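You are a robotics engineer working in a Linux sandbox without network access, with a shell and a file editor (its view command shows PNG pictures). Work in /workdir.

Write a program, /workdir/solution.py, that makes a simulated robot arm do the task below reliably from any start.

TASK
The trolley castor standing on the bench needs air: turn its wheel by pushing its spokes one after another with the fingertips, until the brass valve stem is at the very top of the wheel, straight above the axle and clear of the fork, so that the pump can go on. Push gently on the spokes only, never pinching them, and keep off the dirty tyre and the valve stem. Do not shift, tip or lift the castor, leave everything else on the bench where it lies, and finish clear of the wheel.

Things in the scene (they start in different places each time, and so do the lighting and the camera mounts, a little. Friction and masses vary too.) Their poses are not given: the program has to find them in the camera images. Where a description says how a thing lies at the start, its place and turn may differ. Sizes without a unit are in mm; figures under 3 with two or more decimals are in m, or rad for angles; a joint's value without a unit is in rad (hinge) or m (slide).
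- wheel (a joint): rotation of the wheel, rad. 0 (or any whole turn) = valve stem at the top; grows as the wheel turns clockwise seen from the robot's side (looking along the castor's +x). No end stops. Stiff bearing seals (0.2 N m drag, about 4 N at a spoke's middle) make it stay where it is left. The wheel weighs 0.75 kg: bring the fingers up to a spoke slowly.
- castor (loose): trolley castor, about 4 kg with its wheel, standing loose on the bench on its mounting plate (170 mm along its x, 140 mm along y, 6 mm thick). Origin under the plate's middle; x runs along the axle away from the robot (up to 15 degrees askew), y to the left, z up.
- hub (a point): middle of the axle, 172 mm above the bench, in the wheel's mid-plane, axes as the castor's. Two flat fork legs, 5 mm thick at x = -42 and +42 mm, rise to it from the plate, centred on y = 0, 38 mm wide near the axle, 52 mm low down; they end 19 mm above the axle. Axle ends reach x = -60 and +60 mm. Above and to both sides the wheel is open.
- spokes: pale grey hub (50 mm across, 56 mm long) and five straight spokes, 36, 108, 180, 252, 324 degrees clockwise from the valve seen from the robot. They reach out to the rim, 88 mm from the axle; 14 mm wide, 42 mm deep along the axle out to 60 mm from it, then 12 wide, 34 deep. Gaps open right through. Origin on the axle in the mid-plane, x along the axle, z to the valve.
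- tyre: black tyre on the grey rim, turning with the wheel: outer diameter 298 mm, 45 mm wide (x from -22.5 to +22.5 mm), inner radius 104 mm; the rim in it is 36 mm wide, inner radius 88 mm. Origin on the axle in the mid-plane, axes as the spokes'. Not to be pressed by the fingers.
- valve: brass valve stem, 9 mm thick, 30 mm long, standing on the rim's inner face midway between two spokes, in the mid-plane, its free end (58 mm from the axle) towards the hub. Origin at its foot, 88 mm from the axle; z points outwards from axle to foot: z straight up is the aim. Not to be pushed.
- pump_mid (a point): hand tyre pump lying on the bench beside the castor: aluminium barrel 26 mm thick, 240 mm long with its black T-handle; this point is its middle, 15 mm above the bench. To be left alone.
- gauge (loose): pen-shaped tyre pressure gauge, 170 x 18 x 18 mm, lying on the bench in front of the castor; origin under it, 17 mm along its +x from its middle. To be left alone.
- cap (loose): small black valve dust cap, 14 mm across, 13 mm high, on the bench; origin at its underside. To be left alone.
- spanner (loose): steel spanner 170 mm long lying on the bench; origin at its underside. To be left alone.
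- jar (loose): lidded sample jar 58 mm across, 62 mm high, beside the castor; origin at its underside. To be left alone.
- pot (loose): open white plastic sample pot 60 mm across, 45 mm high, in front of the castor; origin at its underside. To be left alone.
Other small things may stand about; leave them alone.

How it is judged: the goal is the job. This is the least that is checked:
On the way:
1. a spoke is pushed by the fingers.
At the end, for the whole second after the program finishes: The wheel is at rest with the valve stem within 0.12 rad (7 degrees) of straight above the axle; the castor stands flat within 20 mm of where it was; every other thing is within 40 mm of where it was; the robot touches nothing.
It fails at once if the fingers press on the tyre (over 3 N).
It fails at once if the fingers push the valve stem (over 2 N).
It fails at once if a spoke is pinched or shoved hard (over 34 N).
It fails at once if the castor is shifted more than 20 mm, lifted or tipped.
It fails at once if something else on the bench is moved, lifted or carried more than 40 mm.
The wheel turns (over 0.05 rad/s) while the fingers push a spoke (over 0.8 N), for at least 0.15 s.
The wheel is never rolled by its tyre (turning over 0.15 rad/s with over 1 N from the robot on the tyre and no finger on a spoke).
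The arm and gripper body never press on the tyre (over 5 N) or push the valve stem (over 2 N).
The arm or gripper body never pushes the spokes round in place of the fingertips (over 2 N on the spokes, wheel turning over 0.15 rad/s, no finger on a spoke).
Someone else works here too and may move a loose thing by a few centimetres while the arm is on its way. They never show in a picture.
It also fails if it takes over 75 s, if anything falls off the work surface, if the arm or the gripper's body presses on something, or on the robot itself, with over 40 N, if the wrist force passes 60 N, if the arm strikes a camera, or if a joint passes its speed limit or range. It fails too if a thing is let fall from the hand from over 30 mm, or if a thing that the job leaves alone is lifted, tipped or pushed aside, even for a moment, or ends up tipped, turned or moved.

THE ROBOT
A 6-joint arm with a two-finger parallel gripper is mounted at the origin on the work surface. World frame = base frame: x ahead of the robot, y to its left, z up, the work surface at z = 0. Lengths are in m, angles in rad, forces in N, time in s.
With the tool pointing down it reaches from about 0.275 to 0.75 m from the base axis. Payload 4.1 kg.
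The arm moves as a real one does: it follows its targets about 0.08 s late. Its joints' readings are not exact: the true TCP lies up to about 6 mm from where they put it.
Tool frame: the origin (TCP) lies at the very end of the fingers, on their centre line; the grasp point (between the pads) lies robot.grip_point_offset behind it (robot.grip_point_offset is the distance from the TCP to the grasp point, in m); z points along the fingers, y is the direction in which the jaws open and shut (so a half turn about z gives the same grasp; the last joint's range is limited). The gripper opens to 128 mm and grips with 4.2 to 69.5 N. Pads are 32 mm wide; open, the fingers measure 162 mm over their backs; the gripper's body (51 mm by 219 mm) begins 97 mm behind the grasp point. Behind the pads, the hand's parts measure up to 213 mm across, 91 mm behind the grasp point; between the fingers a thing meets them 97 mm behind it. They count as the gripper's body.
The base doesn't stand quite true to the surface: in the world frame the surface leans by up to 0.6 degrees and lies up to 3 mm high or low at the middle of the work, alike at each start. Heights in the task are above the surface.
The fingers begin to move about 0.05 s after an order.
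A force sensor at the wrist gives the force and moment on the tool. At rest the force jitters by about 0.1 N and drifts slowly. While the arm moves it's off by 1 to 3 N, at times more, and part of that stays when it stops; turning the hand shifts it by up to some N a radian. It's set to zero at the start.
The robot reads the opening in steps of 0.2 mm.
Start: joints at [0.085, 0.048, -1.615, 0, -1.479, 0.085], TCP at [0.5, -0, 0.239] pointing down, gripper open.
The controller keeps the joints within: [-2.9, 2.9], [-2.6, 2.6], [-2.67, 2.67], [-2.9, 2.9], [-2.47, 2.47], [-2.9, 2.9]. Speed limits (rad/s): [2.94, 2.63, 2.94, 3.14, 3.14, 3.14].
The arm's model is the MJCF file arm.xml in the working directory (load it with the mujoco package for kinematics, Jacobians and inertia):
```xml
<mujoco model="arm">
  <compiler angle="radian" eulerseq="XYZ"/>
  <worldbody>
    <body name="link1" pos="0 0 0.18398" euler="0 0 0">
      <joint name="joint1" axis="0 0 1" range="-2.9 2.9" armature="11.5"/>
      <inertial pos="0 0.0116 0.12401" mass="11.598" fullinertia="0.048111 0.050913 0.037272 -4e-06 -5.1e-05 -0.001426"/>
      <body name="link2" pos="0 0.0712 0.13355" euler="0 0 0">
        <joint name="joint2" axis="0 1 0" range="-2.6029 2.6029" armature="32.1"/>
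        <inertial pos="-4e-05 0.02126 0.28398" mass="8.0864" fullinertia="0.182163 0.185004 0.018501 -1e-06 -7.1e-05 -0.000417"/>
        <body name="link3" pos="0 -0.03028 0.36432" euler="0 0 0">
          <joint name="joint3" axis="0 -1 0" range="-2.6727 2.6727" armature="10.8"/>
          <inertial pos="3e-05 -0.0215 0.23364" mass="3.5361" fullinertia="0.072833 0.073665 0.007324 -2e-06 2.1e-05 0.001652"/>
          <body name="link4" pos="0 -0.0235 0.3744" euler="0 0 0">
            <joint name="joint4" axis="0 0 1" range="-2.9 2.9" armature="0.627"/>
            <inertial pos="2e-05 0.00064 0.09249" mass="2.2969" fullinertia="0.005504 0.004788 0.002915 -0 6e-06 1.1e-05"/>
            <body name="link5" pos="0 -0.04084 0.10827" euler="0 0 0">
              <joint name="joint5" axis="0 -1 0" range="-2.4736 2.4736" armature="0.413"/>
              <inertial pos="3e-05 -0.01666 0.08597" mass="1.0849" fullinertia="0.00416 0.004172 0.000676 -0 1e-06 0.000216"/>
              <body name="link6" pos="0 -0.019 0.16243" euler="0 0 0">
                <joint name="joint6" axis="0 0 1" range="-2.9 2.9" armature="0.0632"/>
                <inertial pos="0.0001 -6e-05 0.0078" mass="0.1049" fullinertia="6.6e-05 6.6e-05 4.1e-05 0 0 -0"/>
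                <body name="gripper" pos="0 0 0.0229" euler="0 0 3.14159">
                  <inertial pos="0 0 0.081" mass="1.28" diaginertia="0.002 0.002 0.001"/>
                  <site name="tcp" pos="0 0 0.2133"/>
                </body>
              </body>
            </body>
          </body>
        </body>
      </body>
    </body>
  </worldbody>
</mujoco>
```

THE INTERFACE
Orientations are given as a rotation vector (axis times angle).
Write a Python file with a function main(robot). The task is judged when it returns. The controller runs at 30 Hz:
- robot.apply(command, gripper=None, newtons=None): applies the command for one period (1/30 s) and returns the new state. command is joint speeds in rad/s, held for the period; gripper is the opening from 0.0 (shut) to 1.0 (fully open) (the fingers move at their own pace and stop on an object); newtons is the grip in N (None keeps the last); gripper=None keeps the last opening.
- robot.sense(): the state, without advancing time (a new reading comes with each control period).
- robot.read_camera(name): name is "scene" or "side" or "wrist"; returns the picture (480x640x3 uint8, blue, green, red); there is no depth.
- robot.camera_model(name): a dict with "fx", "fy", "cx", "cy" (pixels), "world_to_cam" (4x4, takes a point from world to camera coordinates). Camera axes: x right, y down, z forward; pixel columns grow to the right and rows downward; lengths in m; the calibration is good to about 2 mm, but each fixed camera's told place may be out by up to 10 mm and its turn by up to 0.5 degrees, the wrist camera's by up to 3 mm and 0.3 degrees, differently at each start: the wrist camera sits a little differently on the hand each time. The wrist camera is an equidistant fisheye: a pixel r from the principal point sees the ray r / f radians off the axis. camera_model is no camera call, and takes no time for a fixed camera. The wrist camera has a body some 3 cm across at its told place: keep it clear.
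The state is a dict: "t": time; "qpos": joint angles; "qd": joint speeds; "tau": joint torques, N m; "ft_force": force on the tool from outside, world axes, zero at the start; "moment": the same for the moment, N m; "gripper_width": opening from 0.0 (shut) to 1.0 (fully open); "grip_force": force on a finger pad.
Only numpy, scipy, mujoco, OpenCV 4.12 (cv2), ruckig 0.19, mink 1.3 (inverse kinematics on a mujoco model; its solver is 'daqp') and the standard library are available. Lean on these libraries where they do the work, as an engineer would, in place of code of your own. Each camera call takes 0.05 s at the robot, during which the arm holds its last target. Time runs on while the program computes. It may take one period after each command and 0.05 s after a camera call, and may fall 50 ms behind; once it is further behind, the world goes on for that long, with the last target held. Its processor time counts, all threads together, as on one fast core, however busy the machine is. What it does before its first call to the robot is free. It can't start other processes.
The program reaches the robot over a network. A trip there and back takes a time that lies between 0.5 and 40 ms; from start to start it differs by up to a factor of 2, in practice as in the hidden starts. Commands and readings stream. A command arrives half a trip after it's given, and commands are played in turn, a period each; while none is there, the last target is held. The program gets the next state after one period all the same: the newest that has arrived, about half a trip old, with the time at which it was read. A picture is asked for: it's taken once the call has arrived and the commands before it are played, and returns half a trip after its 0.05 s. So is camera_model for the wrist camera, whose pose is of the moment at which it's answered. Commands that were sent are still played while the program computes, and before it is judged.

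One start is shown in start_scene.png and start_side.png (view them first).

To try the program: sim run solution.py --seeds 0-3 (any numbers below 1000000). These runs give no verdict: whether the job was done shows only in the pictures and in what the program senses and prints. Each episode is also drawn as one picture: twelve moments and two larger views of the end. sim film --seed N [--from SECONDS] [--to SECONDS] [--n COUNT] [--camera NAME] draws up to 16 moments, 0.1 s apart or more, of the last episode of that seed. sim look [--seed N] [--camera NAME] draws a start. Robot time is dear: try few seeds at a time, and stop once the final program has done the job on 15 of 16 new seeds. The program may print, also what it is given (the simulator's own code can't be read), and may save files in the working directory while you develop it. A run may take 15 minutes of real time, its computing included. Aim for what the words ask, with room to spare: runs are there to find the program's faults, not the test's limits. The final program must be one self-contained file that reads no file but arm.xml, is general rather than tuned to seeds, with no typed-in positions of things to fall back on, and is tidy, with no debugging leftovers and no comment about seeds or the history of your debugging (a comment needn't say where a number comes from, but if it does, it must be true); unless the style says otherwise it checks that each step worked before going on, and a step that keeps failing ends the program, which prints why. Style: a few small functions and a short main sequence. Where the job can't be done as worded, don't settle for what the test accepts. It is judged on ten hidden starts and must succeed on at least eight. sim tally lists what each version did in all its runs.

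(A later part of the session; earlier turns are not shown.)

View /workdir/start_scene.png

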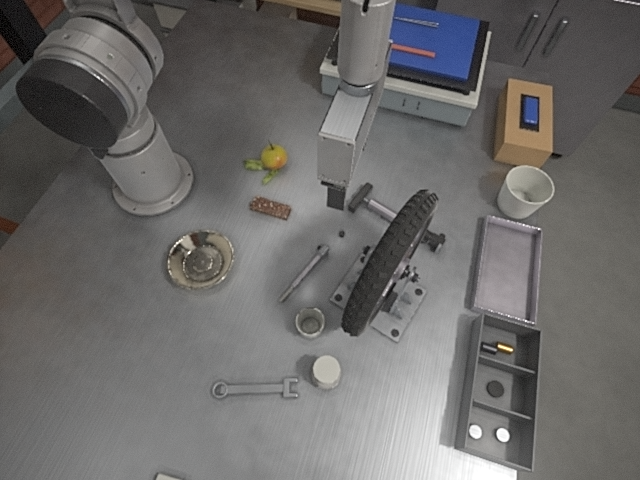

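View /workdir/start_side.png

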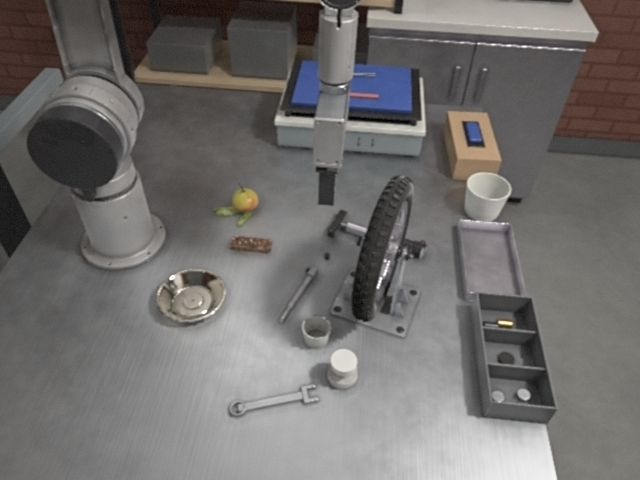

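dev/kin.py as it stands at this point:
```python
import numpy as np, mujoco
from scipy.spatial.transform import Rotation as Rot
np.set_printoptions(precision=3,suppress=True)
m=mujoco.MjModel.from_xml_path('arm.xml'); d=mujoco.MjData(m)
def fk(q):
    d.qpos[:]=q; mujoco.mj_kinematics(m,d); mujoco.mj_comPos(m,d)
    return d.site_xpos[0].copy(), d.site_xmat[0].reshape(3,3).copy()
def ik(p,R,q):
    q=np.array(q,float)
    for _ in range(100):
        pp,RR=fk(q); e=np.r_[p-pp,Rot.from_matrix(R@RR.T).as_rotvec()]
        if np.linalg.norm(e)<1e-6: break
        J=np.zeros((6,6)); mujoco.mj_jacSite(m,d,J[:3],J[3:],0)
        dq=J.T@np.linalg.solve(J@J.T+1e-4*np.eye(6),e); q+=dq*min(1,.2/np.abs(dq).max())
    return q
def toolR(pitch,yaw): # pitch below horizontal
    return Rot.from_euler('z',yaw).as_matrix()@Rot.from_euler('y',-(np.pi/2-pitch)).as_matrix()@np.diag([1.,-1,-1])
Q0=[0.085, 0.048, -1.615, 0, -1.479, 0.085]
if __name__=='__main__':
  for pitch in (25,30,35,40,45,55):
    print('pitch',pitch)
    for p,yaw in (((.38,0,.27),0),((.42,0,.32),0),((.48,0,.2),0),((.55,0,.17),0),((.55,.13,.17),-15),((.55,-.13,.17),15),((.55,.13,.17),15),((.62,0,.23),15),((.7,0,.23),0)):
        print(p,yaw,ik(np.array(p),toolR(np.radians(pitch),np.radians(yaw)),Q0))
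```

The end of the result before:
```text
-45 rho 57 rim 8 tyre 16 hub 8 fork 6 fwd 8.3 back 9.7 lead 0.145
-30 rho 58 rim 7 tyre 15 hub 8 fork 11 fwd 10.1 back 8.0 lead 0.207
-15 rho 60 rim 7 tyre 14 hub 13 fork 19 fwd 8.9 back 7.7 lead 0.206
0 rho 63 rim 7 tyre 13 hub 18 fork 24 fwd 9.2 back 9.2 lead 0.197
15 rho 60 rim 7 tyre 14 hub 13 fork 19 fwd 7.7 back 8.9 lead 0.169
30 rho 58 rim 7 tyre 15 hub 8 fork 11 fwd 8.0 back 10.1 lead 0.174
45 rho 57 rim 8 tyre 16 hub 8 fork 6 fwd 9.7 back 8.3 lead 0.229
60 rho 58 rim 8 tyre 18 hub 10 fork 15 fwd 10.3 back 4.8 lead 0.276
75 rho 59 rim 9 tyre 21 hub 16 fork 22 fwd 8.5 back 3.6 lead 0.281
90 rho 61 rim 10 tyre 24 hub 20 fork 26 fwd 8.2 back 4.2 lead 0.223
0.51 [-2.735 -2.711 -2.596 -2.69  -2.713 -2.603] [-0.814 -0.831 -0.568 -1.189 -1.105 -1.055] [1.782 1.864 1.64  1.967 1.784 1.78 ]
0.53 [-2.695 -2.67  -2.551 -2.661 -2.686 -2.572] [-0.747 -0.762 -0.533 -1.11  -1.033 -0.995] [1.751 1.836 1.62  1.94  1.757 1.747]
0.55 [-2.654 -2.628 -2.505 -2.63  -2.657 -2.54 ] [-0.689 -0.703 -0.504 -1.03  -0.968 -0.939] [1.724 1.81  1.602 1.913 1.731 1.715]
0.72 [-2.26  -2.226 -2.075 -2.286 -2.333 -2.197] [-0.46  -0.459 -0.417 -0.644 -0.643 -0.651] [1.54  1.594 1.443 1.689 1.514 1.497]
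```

```bash
cd /workdir; cat > solution.py <<'E'
"""Turn a castor's wheel by its spokes until the valve stem is at the top.

The wrist camera finds the wheel by the edge of its rim, its turn by the edges of the
spokes and the valve by its colour. The shut fingers, slanting down, reach a little way
into a gap (never the valve's) and sweep the spoke ahead of them over the top of the
wheel. The wheel is measured again before and after every stroke.

A castor pose is (x, y, z of the hub, yaw, lean). Angles on the wheel are clockwise
from the top, seen from the robot.
"""
import cv2
import mink
import mujoco
import numpy as np
import ruckig
from scipy.interpolate import CubicSpline
from scipy.ndimage import map_coordinates
from scipy.optimize import least_squares
from scipy.spatial.transform import Rotation, Slerp

# The wheel.
HUB_HEIGHT = 0.172
GAP = 2 * np.pi / 5
SPOKES = GAP * (np.arange(5) + 0.5)
SPOKE_PARTS = ((0.025, 0.060, 0.007, 0.021),   # from radius, to radius, half width, half depth
               (0.060, 0.088, 0.006, 0.017))
RIM_FACE = -0.018
RIM_EDGE = 0.1066            # radius at which the pictures show grey rim meeting black tyre

# The hand. Its "tip" is the middle of the shut fingers' upper, leading edge.
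PITCH = np.radians(50)       # below the horizontal: keeps off the elbow's stop and wrist singularity
FINGER_HALF = 0.016
TIP_DEPTH = -0.008           # castor x of the tip while it pushes
FINGER_RADIUS = 0.076        # within the rim, the fingers stay this near to the axle
STANDOFF_DEPTH, STANDOFF_HEIGHT = -0.082, 0.055
OVERVIEW = (0.42, 0.0, 0.30)                   # world place of the tip for the first look
SIDE_VIEWS = (((-0.12, 0.13, 0.08), -0.2),     # castor-frame place of the tip, turn of the hand
              ((-0.12, -0.13, 0.08), 0.2))
CLEAR = (-0.12, 0.0, 0.08)

# The motion.
DT = 1 / 30
TRAVEL_SPEED, ENTRY_SPEED, PUSH_SPEED = 0.2, 0.05, 0.022
JOINT_SPEED = 1.3
TRAVEL_FORCE, ENTRY_FORCE, PUSH_FORCE = 10.0, 7.0, 18.0
EARLIEST_GAP = np.radians(-35)
FIRST_LEAD = 0.17            # tip's angle past the gap's middle when it meets the spoke, set short
TOLERANCE = 0.035
MAX_FAULTS = 3
LAST_STROKE_TIME = 58.0


class Failure(Exception):
    """The job cannot go on."""


# ---------------------------------------------------------------- geometry

def wrap(angle, period=2 * np.pi):
    return (angle + period / 2) % period - period / 2


def on_wheel(x, radius, angle):
    """Castor-frame points at the given depth along the axle, radius and angle."""
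    x, radius, angle = np.broadcast_arrays(x, radius, angle)
    return np.stack([x, -radius * np.sin(angle), radius * np.cos(angle)], -1)


def turned(points, angle):
    return Rotation.from_euler("x", angle).apply(points)


def to_world(castor, points):
    return np.asarray(points) @ Rotation.from_euler("ZY", castor[3:]).as_matrix().T + castor[:3]


def hand_pose(tip, yaw):
    """TCP position and rotation that put the tip at a world point."""
    rotation = Rotation.from_euler("ZYX", [yaw, PITCH - np.pi / 2, np.pi])
    return tip - rotation.apply([FINGER_HALF, 0, 0]), rotation


def hand_at(castor, tip, turn=0.0):
    return hand_pose(to_world(castor, tip), castor[3] + turn)


def tip_in_wheel(angle):
    """The tip's place at an angle, with the fingers' outermost corner at FINGER_RADIUS."""
    corner = np.array([FINGER_HALF, (TIP_DEPTH - RIM_FACE) * np.tan(PITCH)])
    outward = corner @ np.abs([np.sin(angle), np.cos(angle)])
    radius = np.sqrt(FINGER_RADIUS ** 2 - corner @ corner + outward ** 2) - outward
    return on_wheel(TIP_DEPTH, radius, angle)


def tip_before_wheel(angle):
    return np.array([STANDOFF_DEPTH, tip_in_wheel(angle)[1], STANDOFF_HEIGHT])


class WheelModel:
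    """The castor's shape, to tell which of its points a camera can see."""

    def __init__(self):
        boxes = [(a, *part) for a in SPOKES for part in SPOKE_PARTS]
        boxes += [(a, 0.088, 0.149, 0.024, 0.018) for a in np.arange(20) * np.pi / 10]
        turning = "".join(
            '<geom type="box" size="{} {} {}" pos="{} {} {}" euler="{} 0 0"/>'.format(
                depth, width, (r1 - r0) / 2, *on_wheel(0, (r0 + r1) / 2, a), a)
            for a, r0, r1, width, depth in boxes)
        self.model = mujoco.MjModel.from_xml_string(f"""
            <mujoco><compiler angle="radian"/><worldbody>
              <geom name="hub" type="cylinder" size=".025 .028" zaxis="1 0 0"/>
              <geom name="axle" type="cylinder" size=".016 .06" zaxis="1 0 0"/>
              <geom name="fork" type="box" size=".0025 .023 .09" pos="-.042 0 -.075"/>
              <body><joint axis="1 0 0"/>{turning}</body>
            </worldbody></mujoco>""")
        self.data = mujoco.MjData(self.model)
        long_edges = [(x, y, r) for r0, r1, width, depth in SPOKE_PARTS
                      for r in np.arange(r0 + 0.004, r1 - 0.001, 0.002)
                      for x in (-depth, depth) for y in (-width, width)]
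        step_edges = [(x, y, 0.06) for x in np.linspace(-0.018, 0.018, 13) for y in (-0.007, 0.007)]
        directions = [(0, 0, 1)] * len(long_edges) + [(1, 0, 0)] * len(step_edges)
        self.edge_points = np.vstack([turned(long_edges + step_edges, a) for a in SPOKES])
        self.edge_directions = np.vstack([turned(directions, a) for a in SPOKES])

    def visible(self, eye, points, wheel_angle):
        self.data.qpos[0] = wheel_angle
        mujoco.mj_kinematics(self.model, self.data)
        length = np.linalg.norm(points - eye, axis=1)
        rays = (points - eye) / length[:, None]
        hit, distance = np.zeros(len(rays), np.int32), np.zeros(len(rays))
        mujoco.mj_multiRay(self.model, self.data, eye, rays.ravel(), None, True, -1,
                           hit, distance, None, len(rays), 10.0)
        return (hit < 0) | (distance > length - 0.002)


WHEEL = WheelModel()


# ---------------------------------------------------------------- seeing

class View:
    """One picture from the fisheye wrist camera."""

    def __init__(self, image, camera):
        self.image, self.camera = image, camera
        self.world_to_cam = np.asarray(camera["world_to_cam"])
        self.grey = cv2.GaussianBlur(cv2.cvtColor(image, cv2.COLOR_BGR2GRAY).astype("f4"), (0, 0), 0.8)

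    def project(self, points):
        p = points @ self.world_to_cam[:3, :3].T + self.world_to_cam[:3, 3]
        off_axis = np.hypot(p[..., :1], p[..., 1:2]) + 1e-12
        ray = p[..., :2] * np.arctan2(off_axis, p[..., 2:]) / off_axis
        return ray * [self.camera["fx"], self.camera["fy"]] + [self.camera["cx"], self.camera["cy"]]

    def eye(self, castor):
        """The camera's place in the castor's frame."""
        place = np.linalg.inv(self.world_to_cam)[:3, 3]
        return Rotation.from_euler("ZY", castor[3:]).inv().apply(place - castor[:3])


def sample(image, pixels):
    return map_coordinates(image, [pixels[..., 1], pixels[..., 0]], order=1, cval=np.nan)


def search_castor(view):
    """The rough pose, anywhere ahead of the robot, that best shows a pale ring in a dark one."""
    brightness = np.log(cv2.GaussianBlur(view.grey, (0, 0), 2) + 10)
    places = np.mgrid[0.45:0.82:0.006, -0.25:0.25:0.006].reshape(2, -1).T
    hubs = np.c_[places, np.full(len(places), HUB_HEIGHT)]
    rings = on_wheel(RIM_FACE, np.array([[0.096], [0.120]]), np.linspace(-2.6, 2.6, 16))
    candidates = []
    for yaw in np.radians([-24, -12, 0, 12, 24]):
        points = to_world([0, 0, 0, yaw, 0], rings)[:, None] + hubs[:, None]
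        rim, tyre = sample(brightness, view.project(points))
        score = np.tanh(np.nan_to_num(rim - tyre) / 0.6).mean(1)
        candidates.append((score.max(), *hubs[score.argmax()], yaw, 0.0))
    return np.array(max(candidates)[1:])


def rim_edge(view, castor, reach):
    """Rim points whose edge shows within `reach` pixels, with that edge's pixels and normals."""
    points = on_wheel(RIM_FACE, RIM_EDGE, np.radians(np.arange(-160, 161, 2.5)))
    pixels = view.project(to_world(castor, points))
    normals = np.gradient(pixels, axis=0)[:, ::-1] * [1, -1]
    normals /= np.linalg.norm(normals, axis=1, keepdims=True)
    steps = np.arange(-reach, reach + 0.01, 0.25)
    profile = np.nan_to_num(sample(view.grey, pixels[:, None] + steps[:, None] * normals[:, None]))
    inner, outer = profile[:, :-8], profile[:, 8:]
    best = ((inner - outer) / np.sqrt(inner + outer + 20)).argmax(1)
    at_best = np.arange(len(best)), best
    found = (inner[at_best] > 1.6 * outer[at_best]) & (outer[at_best] > 0)
    edge = pixels + steps[best + 4, None] * normals
    return points[found], edge[found], normals[found]


def find_castor(view):
    """The castor's pose fitted to the rim's edge, or None."""
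    def misfit(pose):
        across = ((view.project(to_world(pose, points)) - edge) * normals).sum(1)
        return np.r_[across, (pose[2] - HUB_HEIGHT) / 0.005, pose[4] / 0.003]

    castor = search_castor(view)
    for reach in (14, 8, 4):
        points, edge, normals = rim_edge(view, castor, reach)
        if len(points) < 60:
            return None
        fit = least_squares(misfit, castor, loss="soft_l1", f_scale=0.7, x_scale=[1, 1, 1, 10, 10])
        castor = fit.x
    good = np.median(np.abs(fit.fun)) < 0.8 and abs(castor[2] - HUB_HEIGHT) < 0.015
    return castor if good else None


def find_spokes(view, castor):
    """The wheel's angle, up to whole gaps, that best lines up the spokes' edges, or None."""
    brightness = np.log(view.grey + 10)
    gx, gy = (cv2.Sobel(brightness, -1, dx, 1 - dx) / 8 for dx in (1, 0))
    xx, xy, yy = (cv2.GaussianBlur(g, (0, 0), 1) for g in (gx * gx, gx * gy, gy * gy))
    strength = xx + yy + 0.008 ** 2
    cos2, sin2 = (yy - xx) / strength, -2 * xy / strength    # of twice the edges' direction
    eye = view.eye(castor)

    def agreement(angle):
        points = turned(WHEEL.edge_points, angle)
        ahead = points + 0.001 * turned(WHEEL.edge_directions, angle)
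        seen = WHEEL.visible(eye, points, angle)
        pixels = view.project(to_world(castor, points[seen]))
        du, dv = (view.project(to_world(castor, ahead[seen])) - pixels).T
        twice = 2 * np.arctan2(dv, du)
        return np.nanmean(sample(cos2, pixels) * np.cos(twice) + sample(sin2, pixels) * np.sin(twice))

    scores = np.array([agreement(a) for a in np.radians(np.arange(72))])
    best = scores.argmax()
    scores = np.roll(scores, -best)
    if not scores[0] > max(0.25, 1.25 * scores[8:-7].max()):
        return None
    return np.radians(best + 0.5 * (scores[-1] - scores[1]) / (scores[-1] - 2 * scores[0] + scores[1]))


def brass_along(view, castor, angle):
    """How much yellower than its flanks each visible point of a valve at this angle is."""
    blue, green, red = cv2.split(cv2.GaussianBlur(view.image.astype("f4"), (0, 0), 1))
    yellow = (np.minimum(red, 1.3 * green) - blue) / (red + green + blue + 30)
    stem, eye = on_wheel(0, np.arange(0.060, 0.087, 0.002), angle), view.eye(castor)
    pixels = view.project(to_world(castor, stem))
    flank = (pixels[-1] - pixels[0])[::-1] * [1, -1]
    flank *= view.camera["fx"] * 0.011 / np.linalg.norm(eye) / np.linalg.norm(flank)
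    excess = sample(yellow, pixels) - np.maximum(sample(yellow, pixels + flank), sample(yellow, pixels - flank))
    return np.nan_to_num(excess[WHEEL.visible(eye, stem, angle)])


def find_valve(sights):
    """The valve's angle from (view, castor, spoke angle) sights of the wheel at rest, or None."""
    angles = sights[-1][2] + GAP * np.arange(5)
    scores = []
    for angle in angles:
        brass = np.concatenate([brass_along(view, castor, angle) for view, castor, _ in sights])
        scores.append(brass.sum() / (len(brass) + 3))
    second, best = np.sort(scores)[-2:]
    return wrap(angles[np.argmax(scores)]) if best > max(0.015, 2 * second) else None


# ---------------------------------------------------------------- moving

class Arm:
    """Smooth, force-guarded moves along paths of (position, rotation) poses, fingers shut."""

    def __init__(self, robot):
        self.robot = robot
        model = mujoco.MjModel.from_xml_path("arm.xml")
        self.kinematics = mink.Configuration(model)
        self.task = mink.FrameTask("tcp", "site", position_cost=1.0, orientation_cost=1.0)
        self.limits = [mink.ConfigurationLimit(model, min_distance_from_limits=0.015)]
        self.state = robot.sense()
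        self.target = np.array(self.state["qpos"])
        self.peak_force = 0.0

    def step(self, joints):
        self.state = self.robot.apply((joints - self.target) / DT, gripper=0.0, newtons=15.0)
        self.target = joints

    def rest(self, seconds):
        for _ in range(round(seconds / DT)):
            self.step(self.target)

    def solve(self, position, rotation):
        """Joints for a pose, starting from the last solution."""
        self.task.set_target(mink.SE3.from_rotation_and_translation(
            mink.SO3.from_matrix(rotation.as_matrix()), position))
        for _ in range(20):
            if np.linalg.norm(self.task.compute_error(self.kinematics)) < 5e-5:
                return self.kinematics.q
            change = mink.solve_ik(self.kinematics, [self.task], 1.0, "daqp", 1e-6, limits=self.limits)
            self.kinematics.integrate_inplace(change, 1.0)
        raise Failure(f"the hand cannot reach {np.round(position, 3)}")

    def follow(self, poses, speed, force_limit):
        """Pass through evenly spaced poses. Stops and returns False if the force changes too much."""
        self.kinematics.update(self.target)
        path = CubicSpline(np.linspace(0, 1, len(poses)), [self.solve(*pose) for pose in poses])
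        length = np.linalg.norm(np.diff([position for position, _ in poses], axis=0), axis=1).sum()
        duration = max(length / speed, np.abs(path(path.x, 1)).max() / JOINT_SPEED, 0.1)
        order, timing = ruckig.InputParameter(1), ruckig.Trajectory(1)
        order.target_position = [1.0]
        order.max_velocity, order.max_acceleration, order.max_jerk = ([k / duration] for k in (1, 3, 20))
        ruckig.Ruckig(1).calculate(order, timing)
        start_force, self.peak_force = np.array(self.state["ft_force"]), 0.0
        for t in np.arange(DT, timing.duration + DT, DT):
            self.step(path(timing.at_time(min(t, timing.duration))[0][0]))
            self.peak_force = max(self.peak_force, np.linalg.norm(self.state["ft_force"] - start_force))
            if self.peak_force > force_limit:
                return False
        return True

    def line_to(self, pose, speed, force_limit):
        self.kinematics.update(self.target)
        here = self.kinematics.get_transform_frame_to_world("tcp", "site")
        shares = np.linspace(0, 1, 12)
        turn = Slerp([0, 1], Rotation.concatenate([Rotation.from_matrix(here.rotation().as_matrix()), pose[1]]))
        positions = np.linspace(here.translation(), pose[0], len(shares))
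        return self.follow(list(zip(positions, turn(shares))), speed, force_limit)

    def travel(self, pose):
        if not self.line_to(pose, TRAVEL_SPEED, TRAVEL_FORCE):
            raise Failure("the hand met something on its way")


# ---------------------------------------------------------------- the job

def look(arm):
    """A sight of the wheel from where the hand is: (view, castor pose, spoke angle)."""
    for _ in range(MAX_FAULTS):
        arm.rest(0.5)
        view = View(arm.robot.read_camera("wrist"), arm.robot.camera_model("wrist"))
        castor = find_castor(view)
        spokes = None if castor is None else find_spokes(view, castor)
        if spokes is not None:
            return view, castor, spokes
    raise Failure("the wheel's rim and spokes cannot be made out")


def survey(arm):
    """The castor's pose and the valve's angle. Looks from both sides, as the fork can hide the valve."""
    sights = [look(arm)]
    for _ in range(2):
        for tip, turn in SIDE_VIEWS:
            arm.travel(hand_at(sights[-1][1], tip, turn))
            sights.append(look(arm))
        valve = find_valve(sights)
        if valve is not None:
            return sights[-1][1], valve
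    raise Failure("the valve cannot be made out")


def measure(arm, expected):
    """The castor's pose and the valve's angle, taking the valve's gap to be the one nearest `expected`."""
    _, castor, spokes = look(arm)
    return castor, expected + wrap(spokes - expected, GAP)


def plan_stroke(valve):
    """The way to turn (+1 clockwise), the tip's angle on entry and the valve's angle afterwards.

    Every stroke brings its gap to one gap past the top, so the last one leaves the valve at the top.
    """
    way = -np.sign(valve)
    gaps_ahead = max(1, np.ceil((abs(valve) + EARLIEST_GAP) / GAP))
    return way, valve + way * gaps_ahead * GAP, -way * (gaps_ahead - 1) * GAP


def line_up(arm, castor, valve, entry):
    """Stand before the gap and measure again from there, following the castor if it has been moved."""
    for _ in range(MAX_FAULTS):
        arm.travel(hand_at(castor, tip_before_wheel(entry)))
        before, (castor, seen) = castor, measure(arm, valve)
        if np.linalg.norm(castor[:3] - before[:3]) < 0.012 and abs(seen - valve) < 0.05:
            return castor
        entry, valve = entry + seen - valve, seen
    raise Failure("the castor does not stay still")


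def stroke(arm, castor, start, end):
    """Reach into the wheel, sweep from one angle to another and come out. False if it was blocked."""
    start += 0.04 * np.sin(start)    # at the sides the slanting fingers need more room above than below
    arc = [hand_at(castor, tip_in_wheel(a)) for a in np.linspace(start, end, 25)]
    entered = arm.line_to(arc[0], ENTRY_SPEED, ENTRY_FORCE)
    swept = entered and arm.follow(arc, PUSH_SPEED, PUSH_FORCE)
    print(f"  {'swept' if swept else 'blocked'}, with up to {arm.peak_force:.1f} N")
    arm.kinematics.update(arm.target)
    tip = arm.kinematics.get_transform_frame_to_world("tcp", "site").apply(np.array([FINGER_HALF, 0, 0]))
    side = Rotation.from_euler("ZY", castor[3:]).inv().apply(tip - castor[:3])[1]
    arm.line_to(hand_at(castor, [STANDOFF_DEPTH, side, STANDOFF_HEIGHT]), 2 * ENTRY_SPEED, np.inf)
    return swept


def turn_wheel(arm, castor, valve):
    """Push one spoke after another until the valve is measured to be at the top."""
    lead = {1: FIRST_LEAD, -1: FIRST_LEAD}
    faults = 0
    while abs(valve) > TOLERANCE:
        if faults == MAX_FAULTS or arm.state["t"] > LAST_STROKE_TIME:
            arm.travel(hand_at(castor, CLEAR))
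            raise Failure(f"{faults} strokes failed, {arm.state['t']:.0f} s gone, valve at {valve:+.2f} rad")
        way, entry, goal = plan_stroke(valve)
        print(f"pushing the valve from {valve:+.3f} to {goal:+.3f} rad")
        castor = line_up(arm, castor, valve, entry)
        swept = stroke(arm, castor, entry, way * (GAP + lead[way]))
        castor, valve = measure(arm, goal)
        if swept and abs(valve - goal) < 0.25:
            lead[way] += way * (goal - valve)
        else:
            faults += 1
            castor, valve = survey(arm)
    return castor


def main(robot):
    arm = Arm(robot)
    try:
        arm.travel(hand_pose(np.array(OVERVIEW), 0.0))
        castor, valve = survey(arm)
        if arm.state["gripper_width"] > 0.03:
            raise Failure("the fingers did not shut")
        for _ in range(2):
            castor = turn_wheel(arm, castor, valve)
            arm.travel(hand_at(castor, CLEAR))
            castor, valve = survey(arm)
            if abs(valve) < 2 * TOLERANCE:
                print(f"done: the valve is {valve:+.3f} rad from the top")
                return
        raise Failure(f"the valve is still {valve:+.2f} rad from the top")
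    except Failure as why:
        print(f"stopped: {why}")
E
cat > dev/off.py <<'E'
import sys,glob,pickle,time; sys.path.insert(0,'.')
from solution import *
np.set_printoptions(precision=3,suppress=True,linewidth=170)
for f in sorted(glob.glob(sys.argv[1])):
    S=[];t=time.time()
    for x in pickle.load(open(f,'rb')):
        v=View(*x['wrist']); c=find_castor(v); S.append((v,c,find_spokes(v,c)))
    print(f,np.degrees([s[2] for s in S]),find_valve([S[0],S[1],S[4]]),(time.time()-t)/len(S))
# valve visibility from the side views
eyes=[]
for tip,turn in SIDE_VIEWS:
    p,R=hand_at(np.zeros(5),tip,turn); eyes.append(p+R.apply([.076,-.0125,-.1935]))
print([(a,*[int(WHEEL.visible(e,on_wheel(0,np.arange(.06,.087,.002),np.radians(a)),np.radians(a)).sum()) for e in eyes]) for a in range(0,360,10)])
E
python3 dev/off.py 'data/[ab]*.pkl'
```

```text
data/a3942.pkl [51.177 51.259 51.26  50.893 51.142 51.574] -2.8773174668623183 0.12467734018961589
data/b58567.pkl [3.281 3.83  3.856 3.649 3.615] 2.5763654657178154 0.12199649810791016
data/b64508.pkl [69.552 69.762 68.949 69.095 70.14 ] -2.5457367624941547 0.1253660202026367
data/b65988.pkl [36.451 37.27  36.851 36.31  36.367] 1.8913624410192025 0.12875933647155763
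data/b67407.pkl [41.636 41.64  40.9   41.154 41.009] -1.797531080332777 0.12313575744628906
data/b67853.pkl [21.733 21.42  22.105 22.368 22.215] -2.125542958617327 0.12494845390319824
data/b68310.pkl [52.839 52.524 52.264 52.38  52.047] -2.8615158062005683 0.11785416603088379
[(0, 5, 6), (10, 6, 5), (20, 7, 4), (30, 9, 4), (40, 11, 4), (50, 14, 5), (60, 14, 6), (70, 11, 7), (80, 8, 9), (90, 5, 10), (100, 5, 13), (110, 6, 14), (120, 8, 13), (130, 2, 10), (140, 0, 8), (150, 0, 7), (160, 0, 7), (170, 0, 8), (180, 8, 10), (190, 6, 0), (200, 5, 0), (210, 5, 0), (220, 8, 0), (230, 12, 3), (240, 14, 9), (250, 14, 7), (260, 11, 7), (270, 9, 7), (280, 7, 9), (290, 6, 12), (300, 5, 14), (310, 4, 13), (320, 3, 11), (330, 3, 9), (340, 3, 8), (350, 4, 7)]
```

```bash
cd /workdir; python3 - <<'E'
s=open('solution.py').read()
a=s.index("def line_up"); b=s.index("def stroke")
s=s[:a]+'''def line_up(arm, castor, valve):
    """Stand before the next gap and measure again from there, following the castor if it was moved."""
    for _ in range(MAX_FAULTS):
        entry = plan_stroke(valve)[1]
        arm.travel(hand_at(castor, tip_before_wheel(entry)))
        hub = castor[:3]
        castor, valve = measure(arm, valve)
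        if np.linalg.norm(castor[:3] - hub) < 0.012 and abs(plan_stroke(valve)[1] - entry) < 0.1:
            return castor, valve
    raise Failure("the castor does not stay still")


'''+s[b:]
s=s.replace('''        way, entry, goal = plan_stroke(valve)
        print(f"pushing the valve from {valve:+.3f} to {goal:+.3f} rad")
        castor = line_up(arm, castor, valve, entry)
''','''        castor, valve = line_up(arm, castor, valve)
        way, entry, goal = plan_stroke(valve)
        print(f"pushing the valve from {valve:+.3f} to {goal:+.3f} rad")
''')
s=s.replace('''    arm.kinematics.update(arm.target)
    tip = arm.kinematics.get_transform_frame_to_world("tcp", "site").apply(np.array([FINGER_HALF, 0, 0]))
    side = Rotation.from_euler("ZY", castor[3:]).inv().apply(tip - castor[:3])[1]
''','''    side = to_castor(castor, arm.pose()[0])[1]
''')
s=s.replace('''def hand_pose(''','''def to_castor(castor, point):
    return Rotation.from_euler("ZY", castor[3:]).inv().apply(point - castor[:3])


def hand_pose(''')
s=s.replace('''        place = np.linalg.inv(self.world_to_cam)[:3, 3]
        return Rotation.from_euler("ZY", castor[3:]).inv().apply(place - castor[:3])
''','''        return to_castor(castor, np.linalg.inv(self.world_to_cam)[:3, 3])
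''')
s=s.replace('''        self.kinematics.update(self.target)
        here = self.kinematics.get_transform_frame_to_world("tcp", "site")
        shares = np.linspace(0, 1, 12)
        turn = Slerp([0, 1], Rotation.concatenate([Rotation.from_matrix(here.rotation().as_matrix()), pose[1]]))
        positions = np.linspace(here.translation(), pose[0], len(shares))
''','''        here, shares = self.pose(), np.linspace(0, 1, 12)
        turn = Slerp([0, 1], Rotation.concatenate([here[1], pose[1]]))
        positions = np.linspace(here[0], pose[0], len(shares))
''')
s=s.replace('''    def solve(self''','''    def pose(self):
        """The pose last commanded."""
        self.kinematics.update(self.target)
        tcp = self.kinematics.get_transform_frame_to_world("tcp", "site")
        return tcp.translation(), Rotation.from_matrix(tcp.rotation().as_matrix())

    def solve(self''')
open('solution.py','w').write(s)
E
cat > dev/tail.py <<'E'

import pickle
_main,_look,_step=main,look,Arm.step
LOG=[];TR=[]
def look(arm):
    v,c,s=_look(arm); LOG.append(dict(s=arm.state,wrist=(v.image,v.camera)))
    print('   look t=%.1f'%arm.state['t'],(c[:3]*1e3).round(1),np.degrees(c[3:]).round(1),'%.1f'%np.degrees(s)); return v,c,s
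def step(self,j):
    _step(self,j); TR.append(np.r_[self.state['t'],self.state['ft_force'],self.state['qpos'],j])
Arm.step=step
def main(robot):
    _main(robot); tag=int(LOG[0]['wrist'][0].sum())%100000; pickle.dump(LOG,open(f'data/c{tag}.pkl','wb')); np.save(f'data/t{tag}.npy',TR); print(tag)
E
cat solution.py dev/tail.py > dev/run.py; sim run dev/run.py --seeds 3-4
```

```text
seed 3: ran (35.08 s, 1.3 s of it while the program computed)
  peaks (forces smoothed over 0.04 s; joint_speed as a share of its limit): {'wrist_N': 8.64, 'joint_speed': 0.43}
  printed:
       look t=2.1 [ 592.1 -168.3  176.4] [-1.  -0.1] 42.5
       look t=3.7 [ 591.4 -168.1  175.3] [-1.  0.] 42.8
       look t=7.0 [ 589.9 -169.9  174.7] [-1. -0.] 42.9
       look t=9.3 [ 591.  -169.7  176.5] [-1.  -0.2] 42.9
    pushing the valve from +2.006 to +1.257 rad
      swept, with up to 9.6 N
       look t=16.2 [ 591.3 -169.7  176.7] [-1.  -0.1] 4.5
       look t=17.7 [ 590.7 -169.7  176. ] [-1.  -0.1] 4.0
    pushing the valve from +1.326 to +0.000 rad
      swept, with up to 8.3 N
       look t=26.4 [ 591.3 -169.7  176.8] [-1.  -0.2] 70.7
       look t=27.9 [ 591.  -169.6  176.4] [-1.  -0.2] 70.6
       look t=30.2 [ 591.6 -168.   175.7] [-1.  -0.1] 71.0
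       look t=33.6 [ 589.9 -169.8  174.8] [-0.9 -0. ] 70.4
    done: the valve is -0.029 rad from the top
    83886
seed 4: ran (36.95 s, 1.26 s of it while the program computed)
  peaks (forces smoothed over 0.04 s; joint_speed as a share of its limit): {'wrist_N': 8.93, 'joint_speed': 0.43}
  printed:
       look t=2.1 [690.9  68.2 173.7] [11.5 -0. ] 52.7
       look t=4.4 [691.2  66.7 171.9] [11.3 -0. ] 52.6
       look t=7.5 [690.3  66.  171.4] [11.3 -0.1] 52.3
       look t=9.8 [691.1  66.2 172.8] [11.3 -0.2] 52.3
    pushing the valve from -2.858 to -1.257 rad
      swept, with up to 9.7 N
       look t=19.1 [691.6  64.3 172.9] [12.5 -0.1] 1.1
       look t=20.5 [691.8  64.3 173.1] [12.4 -0.2] 1.4
    pushing the valve from -1.233 to -0.000 rad
      swept, with up to 8.5 N
       look t=28.7 [691.9  63.6 172.7] [12.9 -0.2] -0.4
       look t=30.2 [692.6  63.9 173.6] [12.9 -0.2] -0.2
       look t=32.4 [692.8  64.3 172.2] [12.9 -0. ] 0.6
       look t=35.5 [691.7  63.5 171.4] [13.  -0.1] 71.3
    done: the valve is -0.013 rad from the top
    82094
seed 3 drawn, picture: /workdir/pics/film_12_3.png
seed 4 drawn, picture: /workdir/pics/film_12_4.png
2 run
```

View /workdir/pics/film_12_4.png

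```bash
cd /workdir; cat > dev/tr.py <<'E'
import sys,pickle; sys.path.insert(0,'.'); sys.path.insert(0,'dev')
from solution import *; import kin
np.set_printoptions(precision=1,suppress=True,linewidth=170)
tag=sys.argv[1]; T=np.load(f'data/t{tag}.npy'); c=find_castor(View(*pickle.load(open(f'data/c{tag}.pkl','rb'))[3]['wrist']))
for r in T[::6]:
    p,R=kin.fk(r[4:10]); tip=to_castor(c,p+.016*R[:,0])*1e3
    if tip[0]>-40: print('%.1f'%r[0],'x %.1f r %.1f th %.0f'%(tip[0],np.hypot(*tip[1:]),np.degrees(np.arctan2(-tip[1],tip[2]))),Rotation.from_euler('z',-c[3]).apply(r[1:4]))
E
python3 dev/tr.py 82094
```

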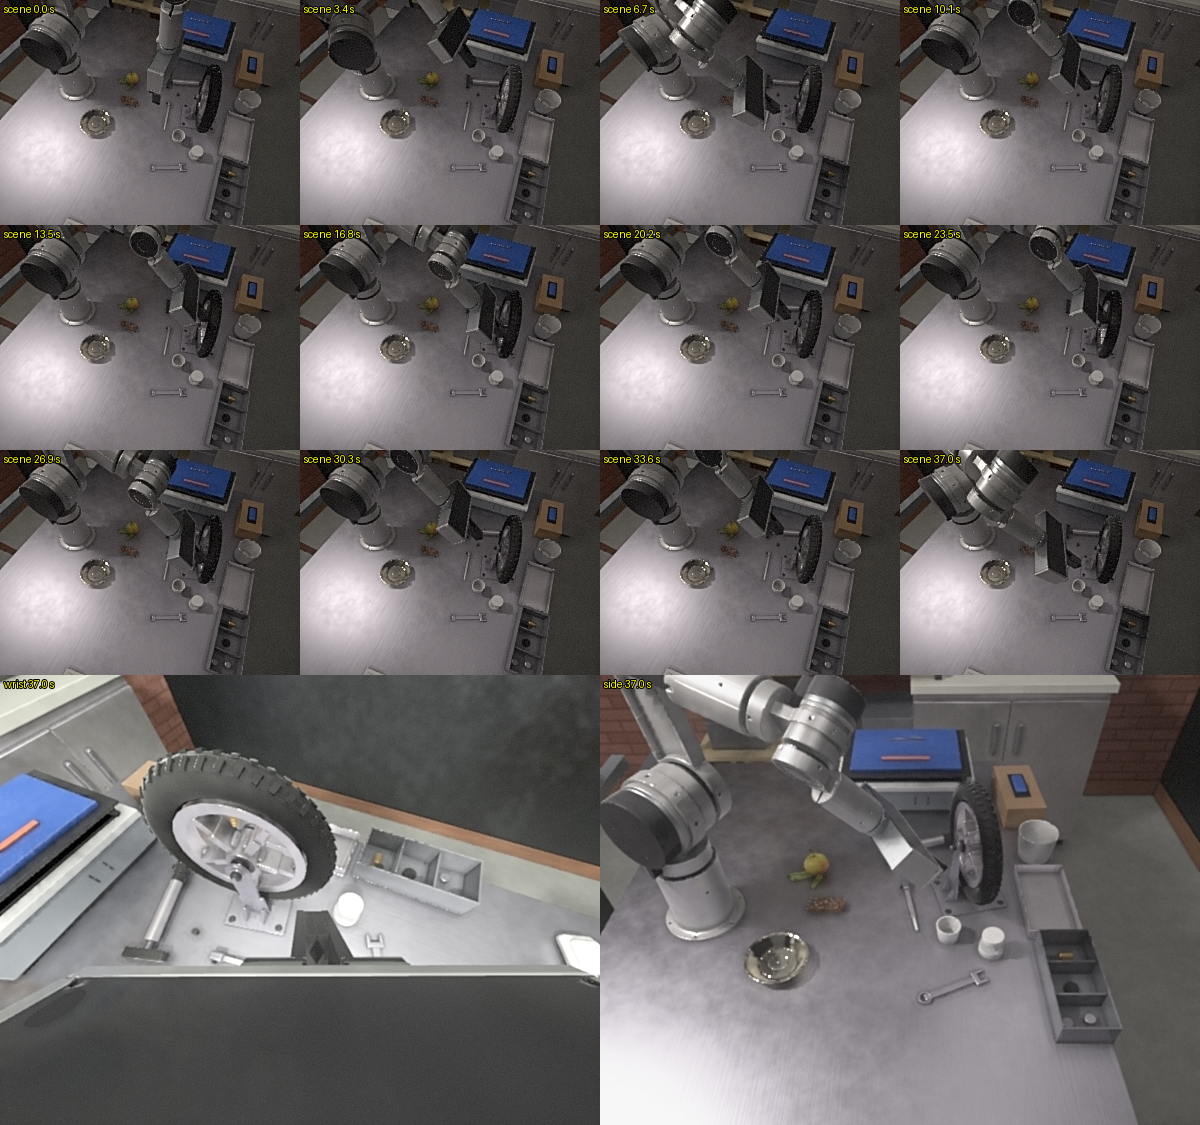

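```text
11.2 x -36.6 r 58.2 th -20 [-0.1 -0.5 -0.6]
11.4 x -26.6 r 58.3 th -20 [-1.1  0.5 -1. ]
11.6 x -16.7 r 58.6 th -20 [-0.1 -0.2 -1.6]
11.8 x -9.3 r 58.3 th -21 [ 0.4 -0.2 -1.1]
12.0 x -8.0 r 58.4 th -21 [ 0.5 -0.3 -0.7]
12.2 x -7.9 r 59.1 th -20 [-0.   0.1 -0.6]
12.4 x -8.0 r 59.1 th -18 [ 0.2 -0.4 -0.2]
12.6 x -7.8 r 60.0 th -13 [ 0.2 -0.  -0.9]
12.8 x -8.0 r 60.6 th -9 [ 1.2  6.1 -2.5]
13.0 x -8.4 r 61.3 th -6 [-0.7  5.3 -2.2]
13.2 x -8.4 r 62.5 th -1 [-0.8  5.4 -2.9]
13.4 x -8.4 r 62.1 th 3 [-1.4  6.  -1.9]
13.6 x -8.6 r 60.8 th 7 [-0.9  5.5 -1.7]
13.8 x -8.7 r 59.9 th 11 [-1.8  5.5 -1.4]
14.0 x -8.7 r 59.0 th 16 [-1.9  6.2 -0.3]
14.2 x -8.7 r 58.3 th 20 [-1.8  5.7 -0.3]
14.4 x -8.7 r 57.8 th 24 [-2.2  5.1  0.1]
14.6 x -8.4 r 57.5 th 28 [-1.9  5.2  0.9]
14.8 x -8.5 r 57.0 th 33 [-2.   4.6  0.6]
15.0 x -8.4 r 56.6 th 37 [-2.2  5.   0.7]
15.2 x -8.3 r 56.4 th 41 [-2.1  4.9  0.5]
15.4 x -8.1 r 56.4 th 45 [-2.3  4.6  1.4]
15.6 x -7.8 r 56.6 th 49 [-2.8  4.6  1.7]
15.8 x -7.6 r 56.8 th 53 [-2.8  3.9  2.4]
16.0 x -7.7 r 56.7 th 58 [-2.6  3.9  2.3]
16.2 x -7.8 r 56.6 th 63 [-2.6  3.7  2.5]
16.4 x -7.7 r 56.6 th 67 [-3.5  5.5  4.9]
16.6 x -7.7 r 56.9 th 72 [-3.6  4.2  5. ]
16.8 x -7.7 r 57.4 th 76 [-4.1  4.5  5.7]
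17.0 x -7.8 r 57.9 th 80 [-3.6  3.1  5.2]
17.2 x -7.8 r 58.2 th 81 [-3.5  3.2  5.1]
17.4 x -7.9 r 58.2 th 81 [-2.2  2.6  5. ]
17.6 x -14.6 r 58.2 th 80 [ 1.1  0.3 -0.8]
17.8 x -29.9 r 61.4 th 69 [ 1.7 -0.4 -0.4]
21.9 x -35.8 r 59.9 th 4 [-0.5 -0.   0.3]
22.1 x -25.9 r 60.9 th 4 [-0.3  0.2 -1. ]
22.3 x -16.0 r 61.9 th 4 [ 0.6 -0.5 -1.4]
22.5 x -8.9 r 62.1 th 3 [ 0.6  0.2 -1. ]
22.7 x -7.7 r 62.4 th 3 [-0.1 -0.3 -0.5]
22.9 x -7.7 r 62.9 th 3 [-0.1 -0.2 -1.1]
23.1 x -7.8 r 62.6 th 6 [-0.   0.  -0.8]
23.3 x -7.5 r 61.6 th 10 [ 0.2  0.3 -1. ]
23.5 x -7.4 r 60.6 th 14 [-0.1  5.2 -0.3]
23.7 x -7.6 r 59.7 th 19 [-0.6  4.6  0.5]
23.9 x -7.7 r 59.0 th 23 [-1.7  4.8 -0.6]
24.1 x -7.7 r 58.4 th 27 [-1.8  5.3  0.3]
24.3 x -7.7 r 58.0 th 32 [-2.5  5.4  0.2]
24.5 x -7.6 r 57.7 th 36 [-3.1  5.5  0.3]
24.7 x -7.4 r 57.7 th 40 [-1.7  5.   0.9]
24.9 x -7.3 r 57.7 th 44 [-2.6  4.1  1.1]
25.1 x -7.1 r 57.7 th 49 [-2.3  4.6  1.4]
25.3 x -6.9 r 58.1 th 53 [-3.2  3.8  1.3]
25.5 x -6.4 r 58.5 th 57 [-3.6  3.3  2. ]
25.7 x -6.3 r 58.8 th 61 [-2.9  3.3  2.3]
25.9 x -6.4 r 58.8 th 65 [-2.2  3.3  3.5]
26.1 x -6.4 r 58.8 th 69 [-3.1  5.1  4.7]
26.3 x -6.4 r 59.1 th 73 [-4.5  4.6  4.1]
26.5 x -6.4 r 59.6 th 78 [-3.6  3.7  4.5]
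26.7 x -6.5 r 60.1 th 80 [-3.1  3.   4.6]
26.9 x -6.4 r 60.1 th 81 [-3.3  3.4  4.7]
27.1 x -9.6 r 60.3 th 80 [ 0.1  0.7 -1.5]
27.3 x -23.1 r 62.1 th 73 [ 1.3 -0.1 -1.8]
27.5 x -39.6 r 68.1 th 62 [-0.   0.1  0. ]
```

```bash
cd /workdir; sim run dev/run.py --seeds 10-15 | grep -v drawn
```

```text
seed 10: ran (39.23 s, 1.64 s of it while the program computed)
  peaks (forces smoothed over 0.04 s; joint_speed as a share of its limit): {'wrist_N': 9.93, 'joint_speed': 0.43}
  printed:
       look t=2.1 [ 604.9 -116.   173.1] [-0.8 -0.1] 38.0
       look t=3.8 [ 604.2 -116.1  171.6] [-0.7 -0. ] 38.0
       look t=7.2 [ 602.2 -118.   171.6] [-0.7 -0.2] 37.0
       look t=9.2 [ 603.3 -117.5  172.7] [-0.8 -0.2] 37.6
       look t=10.7 [ 603.7 -117.2  173.1] [-0.8 -0.3] 37.6
    pushing the valve from -3.113 to -1.257 rad
      swept, with up to 10.4 N
       look t=20.7 [ 602.9 -117.6  173. ] [-0.7 -0.3] 0.6
       look t=22.2 [ 603.4 -117.5  172.9] [-0.8 -0.3] 0.8
    pushing the valve from -1.242 to -0.000 rad
      swept, with up to 9.8 N
       look t=30.4 [ 602.9 -117.6  172.7] [-0.7 -0.3] 71.4
       look t=32.0 [ 603.9 -117.3  173.6] [-0.8 -0.2] -0.4
       look t=34.3 [ 604.4 -116.1  171.6] [-0.7 -0. ] 0.1
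       look t=37.7 [ 602.1 -118.   171.7] [-0.7 -0.2] 71.3
    done: the valve is -0.013 rad from the top
    12624
seed 11: ran (35.17 s, 1.48 s of it while the program computed)
  peaks (forces smoothed over 0.04 s; joint_speed as a share of its limit): {'wrist_N': 8.9, 'joint_speed': 0.43}
  printed:
       look t=2.1 [658.8 -62.3 173.7] [-2.  -0.2] 51.5
       look t=4.1 [657.4 -62.  171.1] [-2.2 -0.1] 51.8
       look t=7.3 [658.1 -63.8 171.4] [-2.2 -0.3] 51.2
       look t=9.6 [658.  -62.5 172.7] [-2.1 -0.3] 51.2
    pushing the valve from +2.149 to +1.257 rad
      swept, with up to 9.3 N
       look t=16.8 [657.9 -62.5 173.1] [-2.1 -0.3] 0.4
       look t=18.3 [657.9 -62.6 172.7] [-2.1 -0.3] 0.2
    pushing the valve from +1.260 to +0.000 rad
      swept, with up to 8.7 N
       look t=26.7 [657.8 -62.5 173.2] [-2.1 -0.3] -0.4
       look t=28.2 [658.3 -62.7 173.1] [-2.  -0.3] -0.2
       look t=30.4 [657.3 -61.9 171.5] [-2.2 -0. ] 71.3
       look t=33.6 [658.  -63.9 171.6] [-2.2 -0.3] 71.1
    done: the valve is -0.016 rad from the top
    58795
seed 12: ran (38.91 s, 1.38 s of it while the program computed)
  peaks (forces smoothed over 0.04 s; joint_speed as a share of its limit): {'wrist_N': 7.55, 'joint_speed': 0.43}
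  printed:
       look t=2.1 [559.5  22.7 176.8] [-6.1 -0.1] 11.8
       look t=4.8 [558.8  23.  173.9] [-6.2  0.1] 11.2
       look t=8.5 [559.6  21.  176.2] [-6.1 -0.1] 11.4
       look t=10.8 [559.4  22.5 175.7] [-6.1 -0.1] 11.9
    pushing the valve from +2.722 to +1.257 rad
      swept, with up to 8.1 N
       look t=19.7 [559.4  22.4 175.4] [-6.1 -0. ] 7.0
       look t=21.2 [559.6  22.6 175.9] [-6.1 -0.1] 6.5
    pushing the valve from +1.370 to +0.000 rad
      swept, with up to 8.5 N
       look t=30.2 [559.4  22.4 175.3] [-6.2 -0. ] 70.8
       look t=31.8 [559.5  23.  176. ] [-6.1 -0.1] 70.4
       look t=33.8 [559.   23.1 173.9] [-6.2  0.1] -0.4
       look t=37.4 [559.6  21.2 176.2] [-6.1 -0.2] 69.9
    done: the valve is -0.036 rad from the top
    31358
seed 13: ran (35.91 s, 1.46 s of it while the program computed)
  peaks (forces smoothed over 0.04 s; joint_speed as a share of its limit): {'wrist_N': 8.46, 'joint_speed': 0.43}
  printed:
       look t=2.1 [609.  111.6 175.9] [ 5.1 -0.3] 40.1
       look t=4.7 [607.5 111.1 173.4] [ 5. -0.] 40.7
       look t=8.0 [609.9 110.  174.6] [ 5.  -0.4] 39.7
       look t=10.4 [608.4 110.9 174.5] [ 5.1 -0.3] 39.7
    pushing the valve from +1.949 to +1.257 rad
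      swept, with up to 9.1 N
       look t=17.1 [608.4 110.9 174.9] [ 5.  -0.3] 4.0
       look t=18.6 [608.5 111.1 174.9] [ 5.1 -0.3] 3.5
    pushing the valve from +1.318 to +0.000 rad
      swept, with up to 8.6 N
       look t=27.4 [608.5 110.8 174.8] [ 5.  -0.2] 71.4
       look t=29.0 [608.8 111.3 175.2] [ 5.  -0.3] 70.9
       look t=31.0 [607.5 111.1 173.5] [ 5. -0.] -0.2
       look t=34.3 [609.9 110.  174.6] [ 5.  -0.3] 71.0
    done: the valve is -0.017 rad from the top
    45975
seed 14: ran (37.76 s, 1.3 s of it while the program computed)
  peaks (forces smoothed over 0.04 s; joint_speed as a share of its limit): {'wrist_N': 8.04, 'joint_speed': 0.43}
  printed:
       look t=2.1 [582.6  57.4 173.7] [24.8 -0.1] 57.8
       look t=3.9 [583.   56.3 173.1] [24.7 -0.1] 58.0
       look t=7.4 [582.4  54.4 171.5] [24.6 -0.1] 57.5
       look t=9.5 [583.2  54.5 173.6] [24.7 -0.2] 58.1
    pushing the valve from -2.756 to -1.257 rad
      swept, with up to 8.6 N
       look t=18.5 [584.7  51.7 172.9] [26.4 -0.1] 67.8
       look t=20.0 [585.5  51.6 173.3] [26.4 -0.1] 67.5
    pushing the valve from -1.335 to -0.000 rad
      swept, with up to 8.1 N
       look t=28.8 [586.7  49.7 172.6] [27.8 -0.1] 0.6
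       look t=30.3 [587.7  49.6 173.3] [27.8 -0.1] 0.9
       look t=32.7 [587.3  51.4 174. ] [27.8 -0.1] 1.5
       look t=36.3 [586.4  49.7 171.3] [27.7  0. ] 0.5
    done: the valve is +0.008 rad from the top
    28239
seed 15: ran (37.66 s, 1.39 s of it while the program computed)
  peaks (forces smoothed over 0.04 s; joint_speed as a share of its limit): {'wrist_N': 9.28, 'joint_speed': 0.43}
  printed:
       look t=2.1 [602.7  15.4 174.7] [-30.9  -0.1] 48.7
       look t=5.7 [603.1  14.  171.5] [-31.1   0.1] 48.1
       look t=8.3 [603.4  16.8 174.5] [-30.9   0. ] 47.9
       look t=10.3 [602.9  15.  172.8] [-30.9   0.1] 47.1
    pushing the valve from -2.948 to -1.257 rad
      swept, with up to 9.6 N
       look t=19.9 [603.2  16.1 173.8] [-31.    0.1] 68.8
       look t=21.4 [603.1  15.3 172.8] [-30.9   0.1] 68.8
    pushing the valve from -1.313 to -0.000 rad
      swept, with up to 9.5 N
       look t=30.1 [603.3  16.1 173.7] [-30.9   0.1] 1.4
       look t=31.6 [603.3  15.7 172.9] [-30.9   0.1] 1.6
       look t=33.5 [603.1  13.6 171.1] [-31.1   0.2] 1.1
       look t=36.1 [600.3  15.9 176.7] [-31.2  -0.1] 0.4
    done: the valve is +0.007 rad from the top
    72079
6 run
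```

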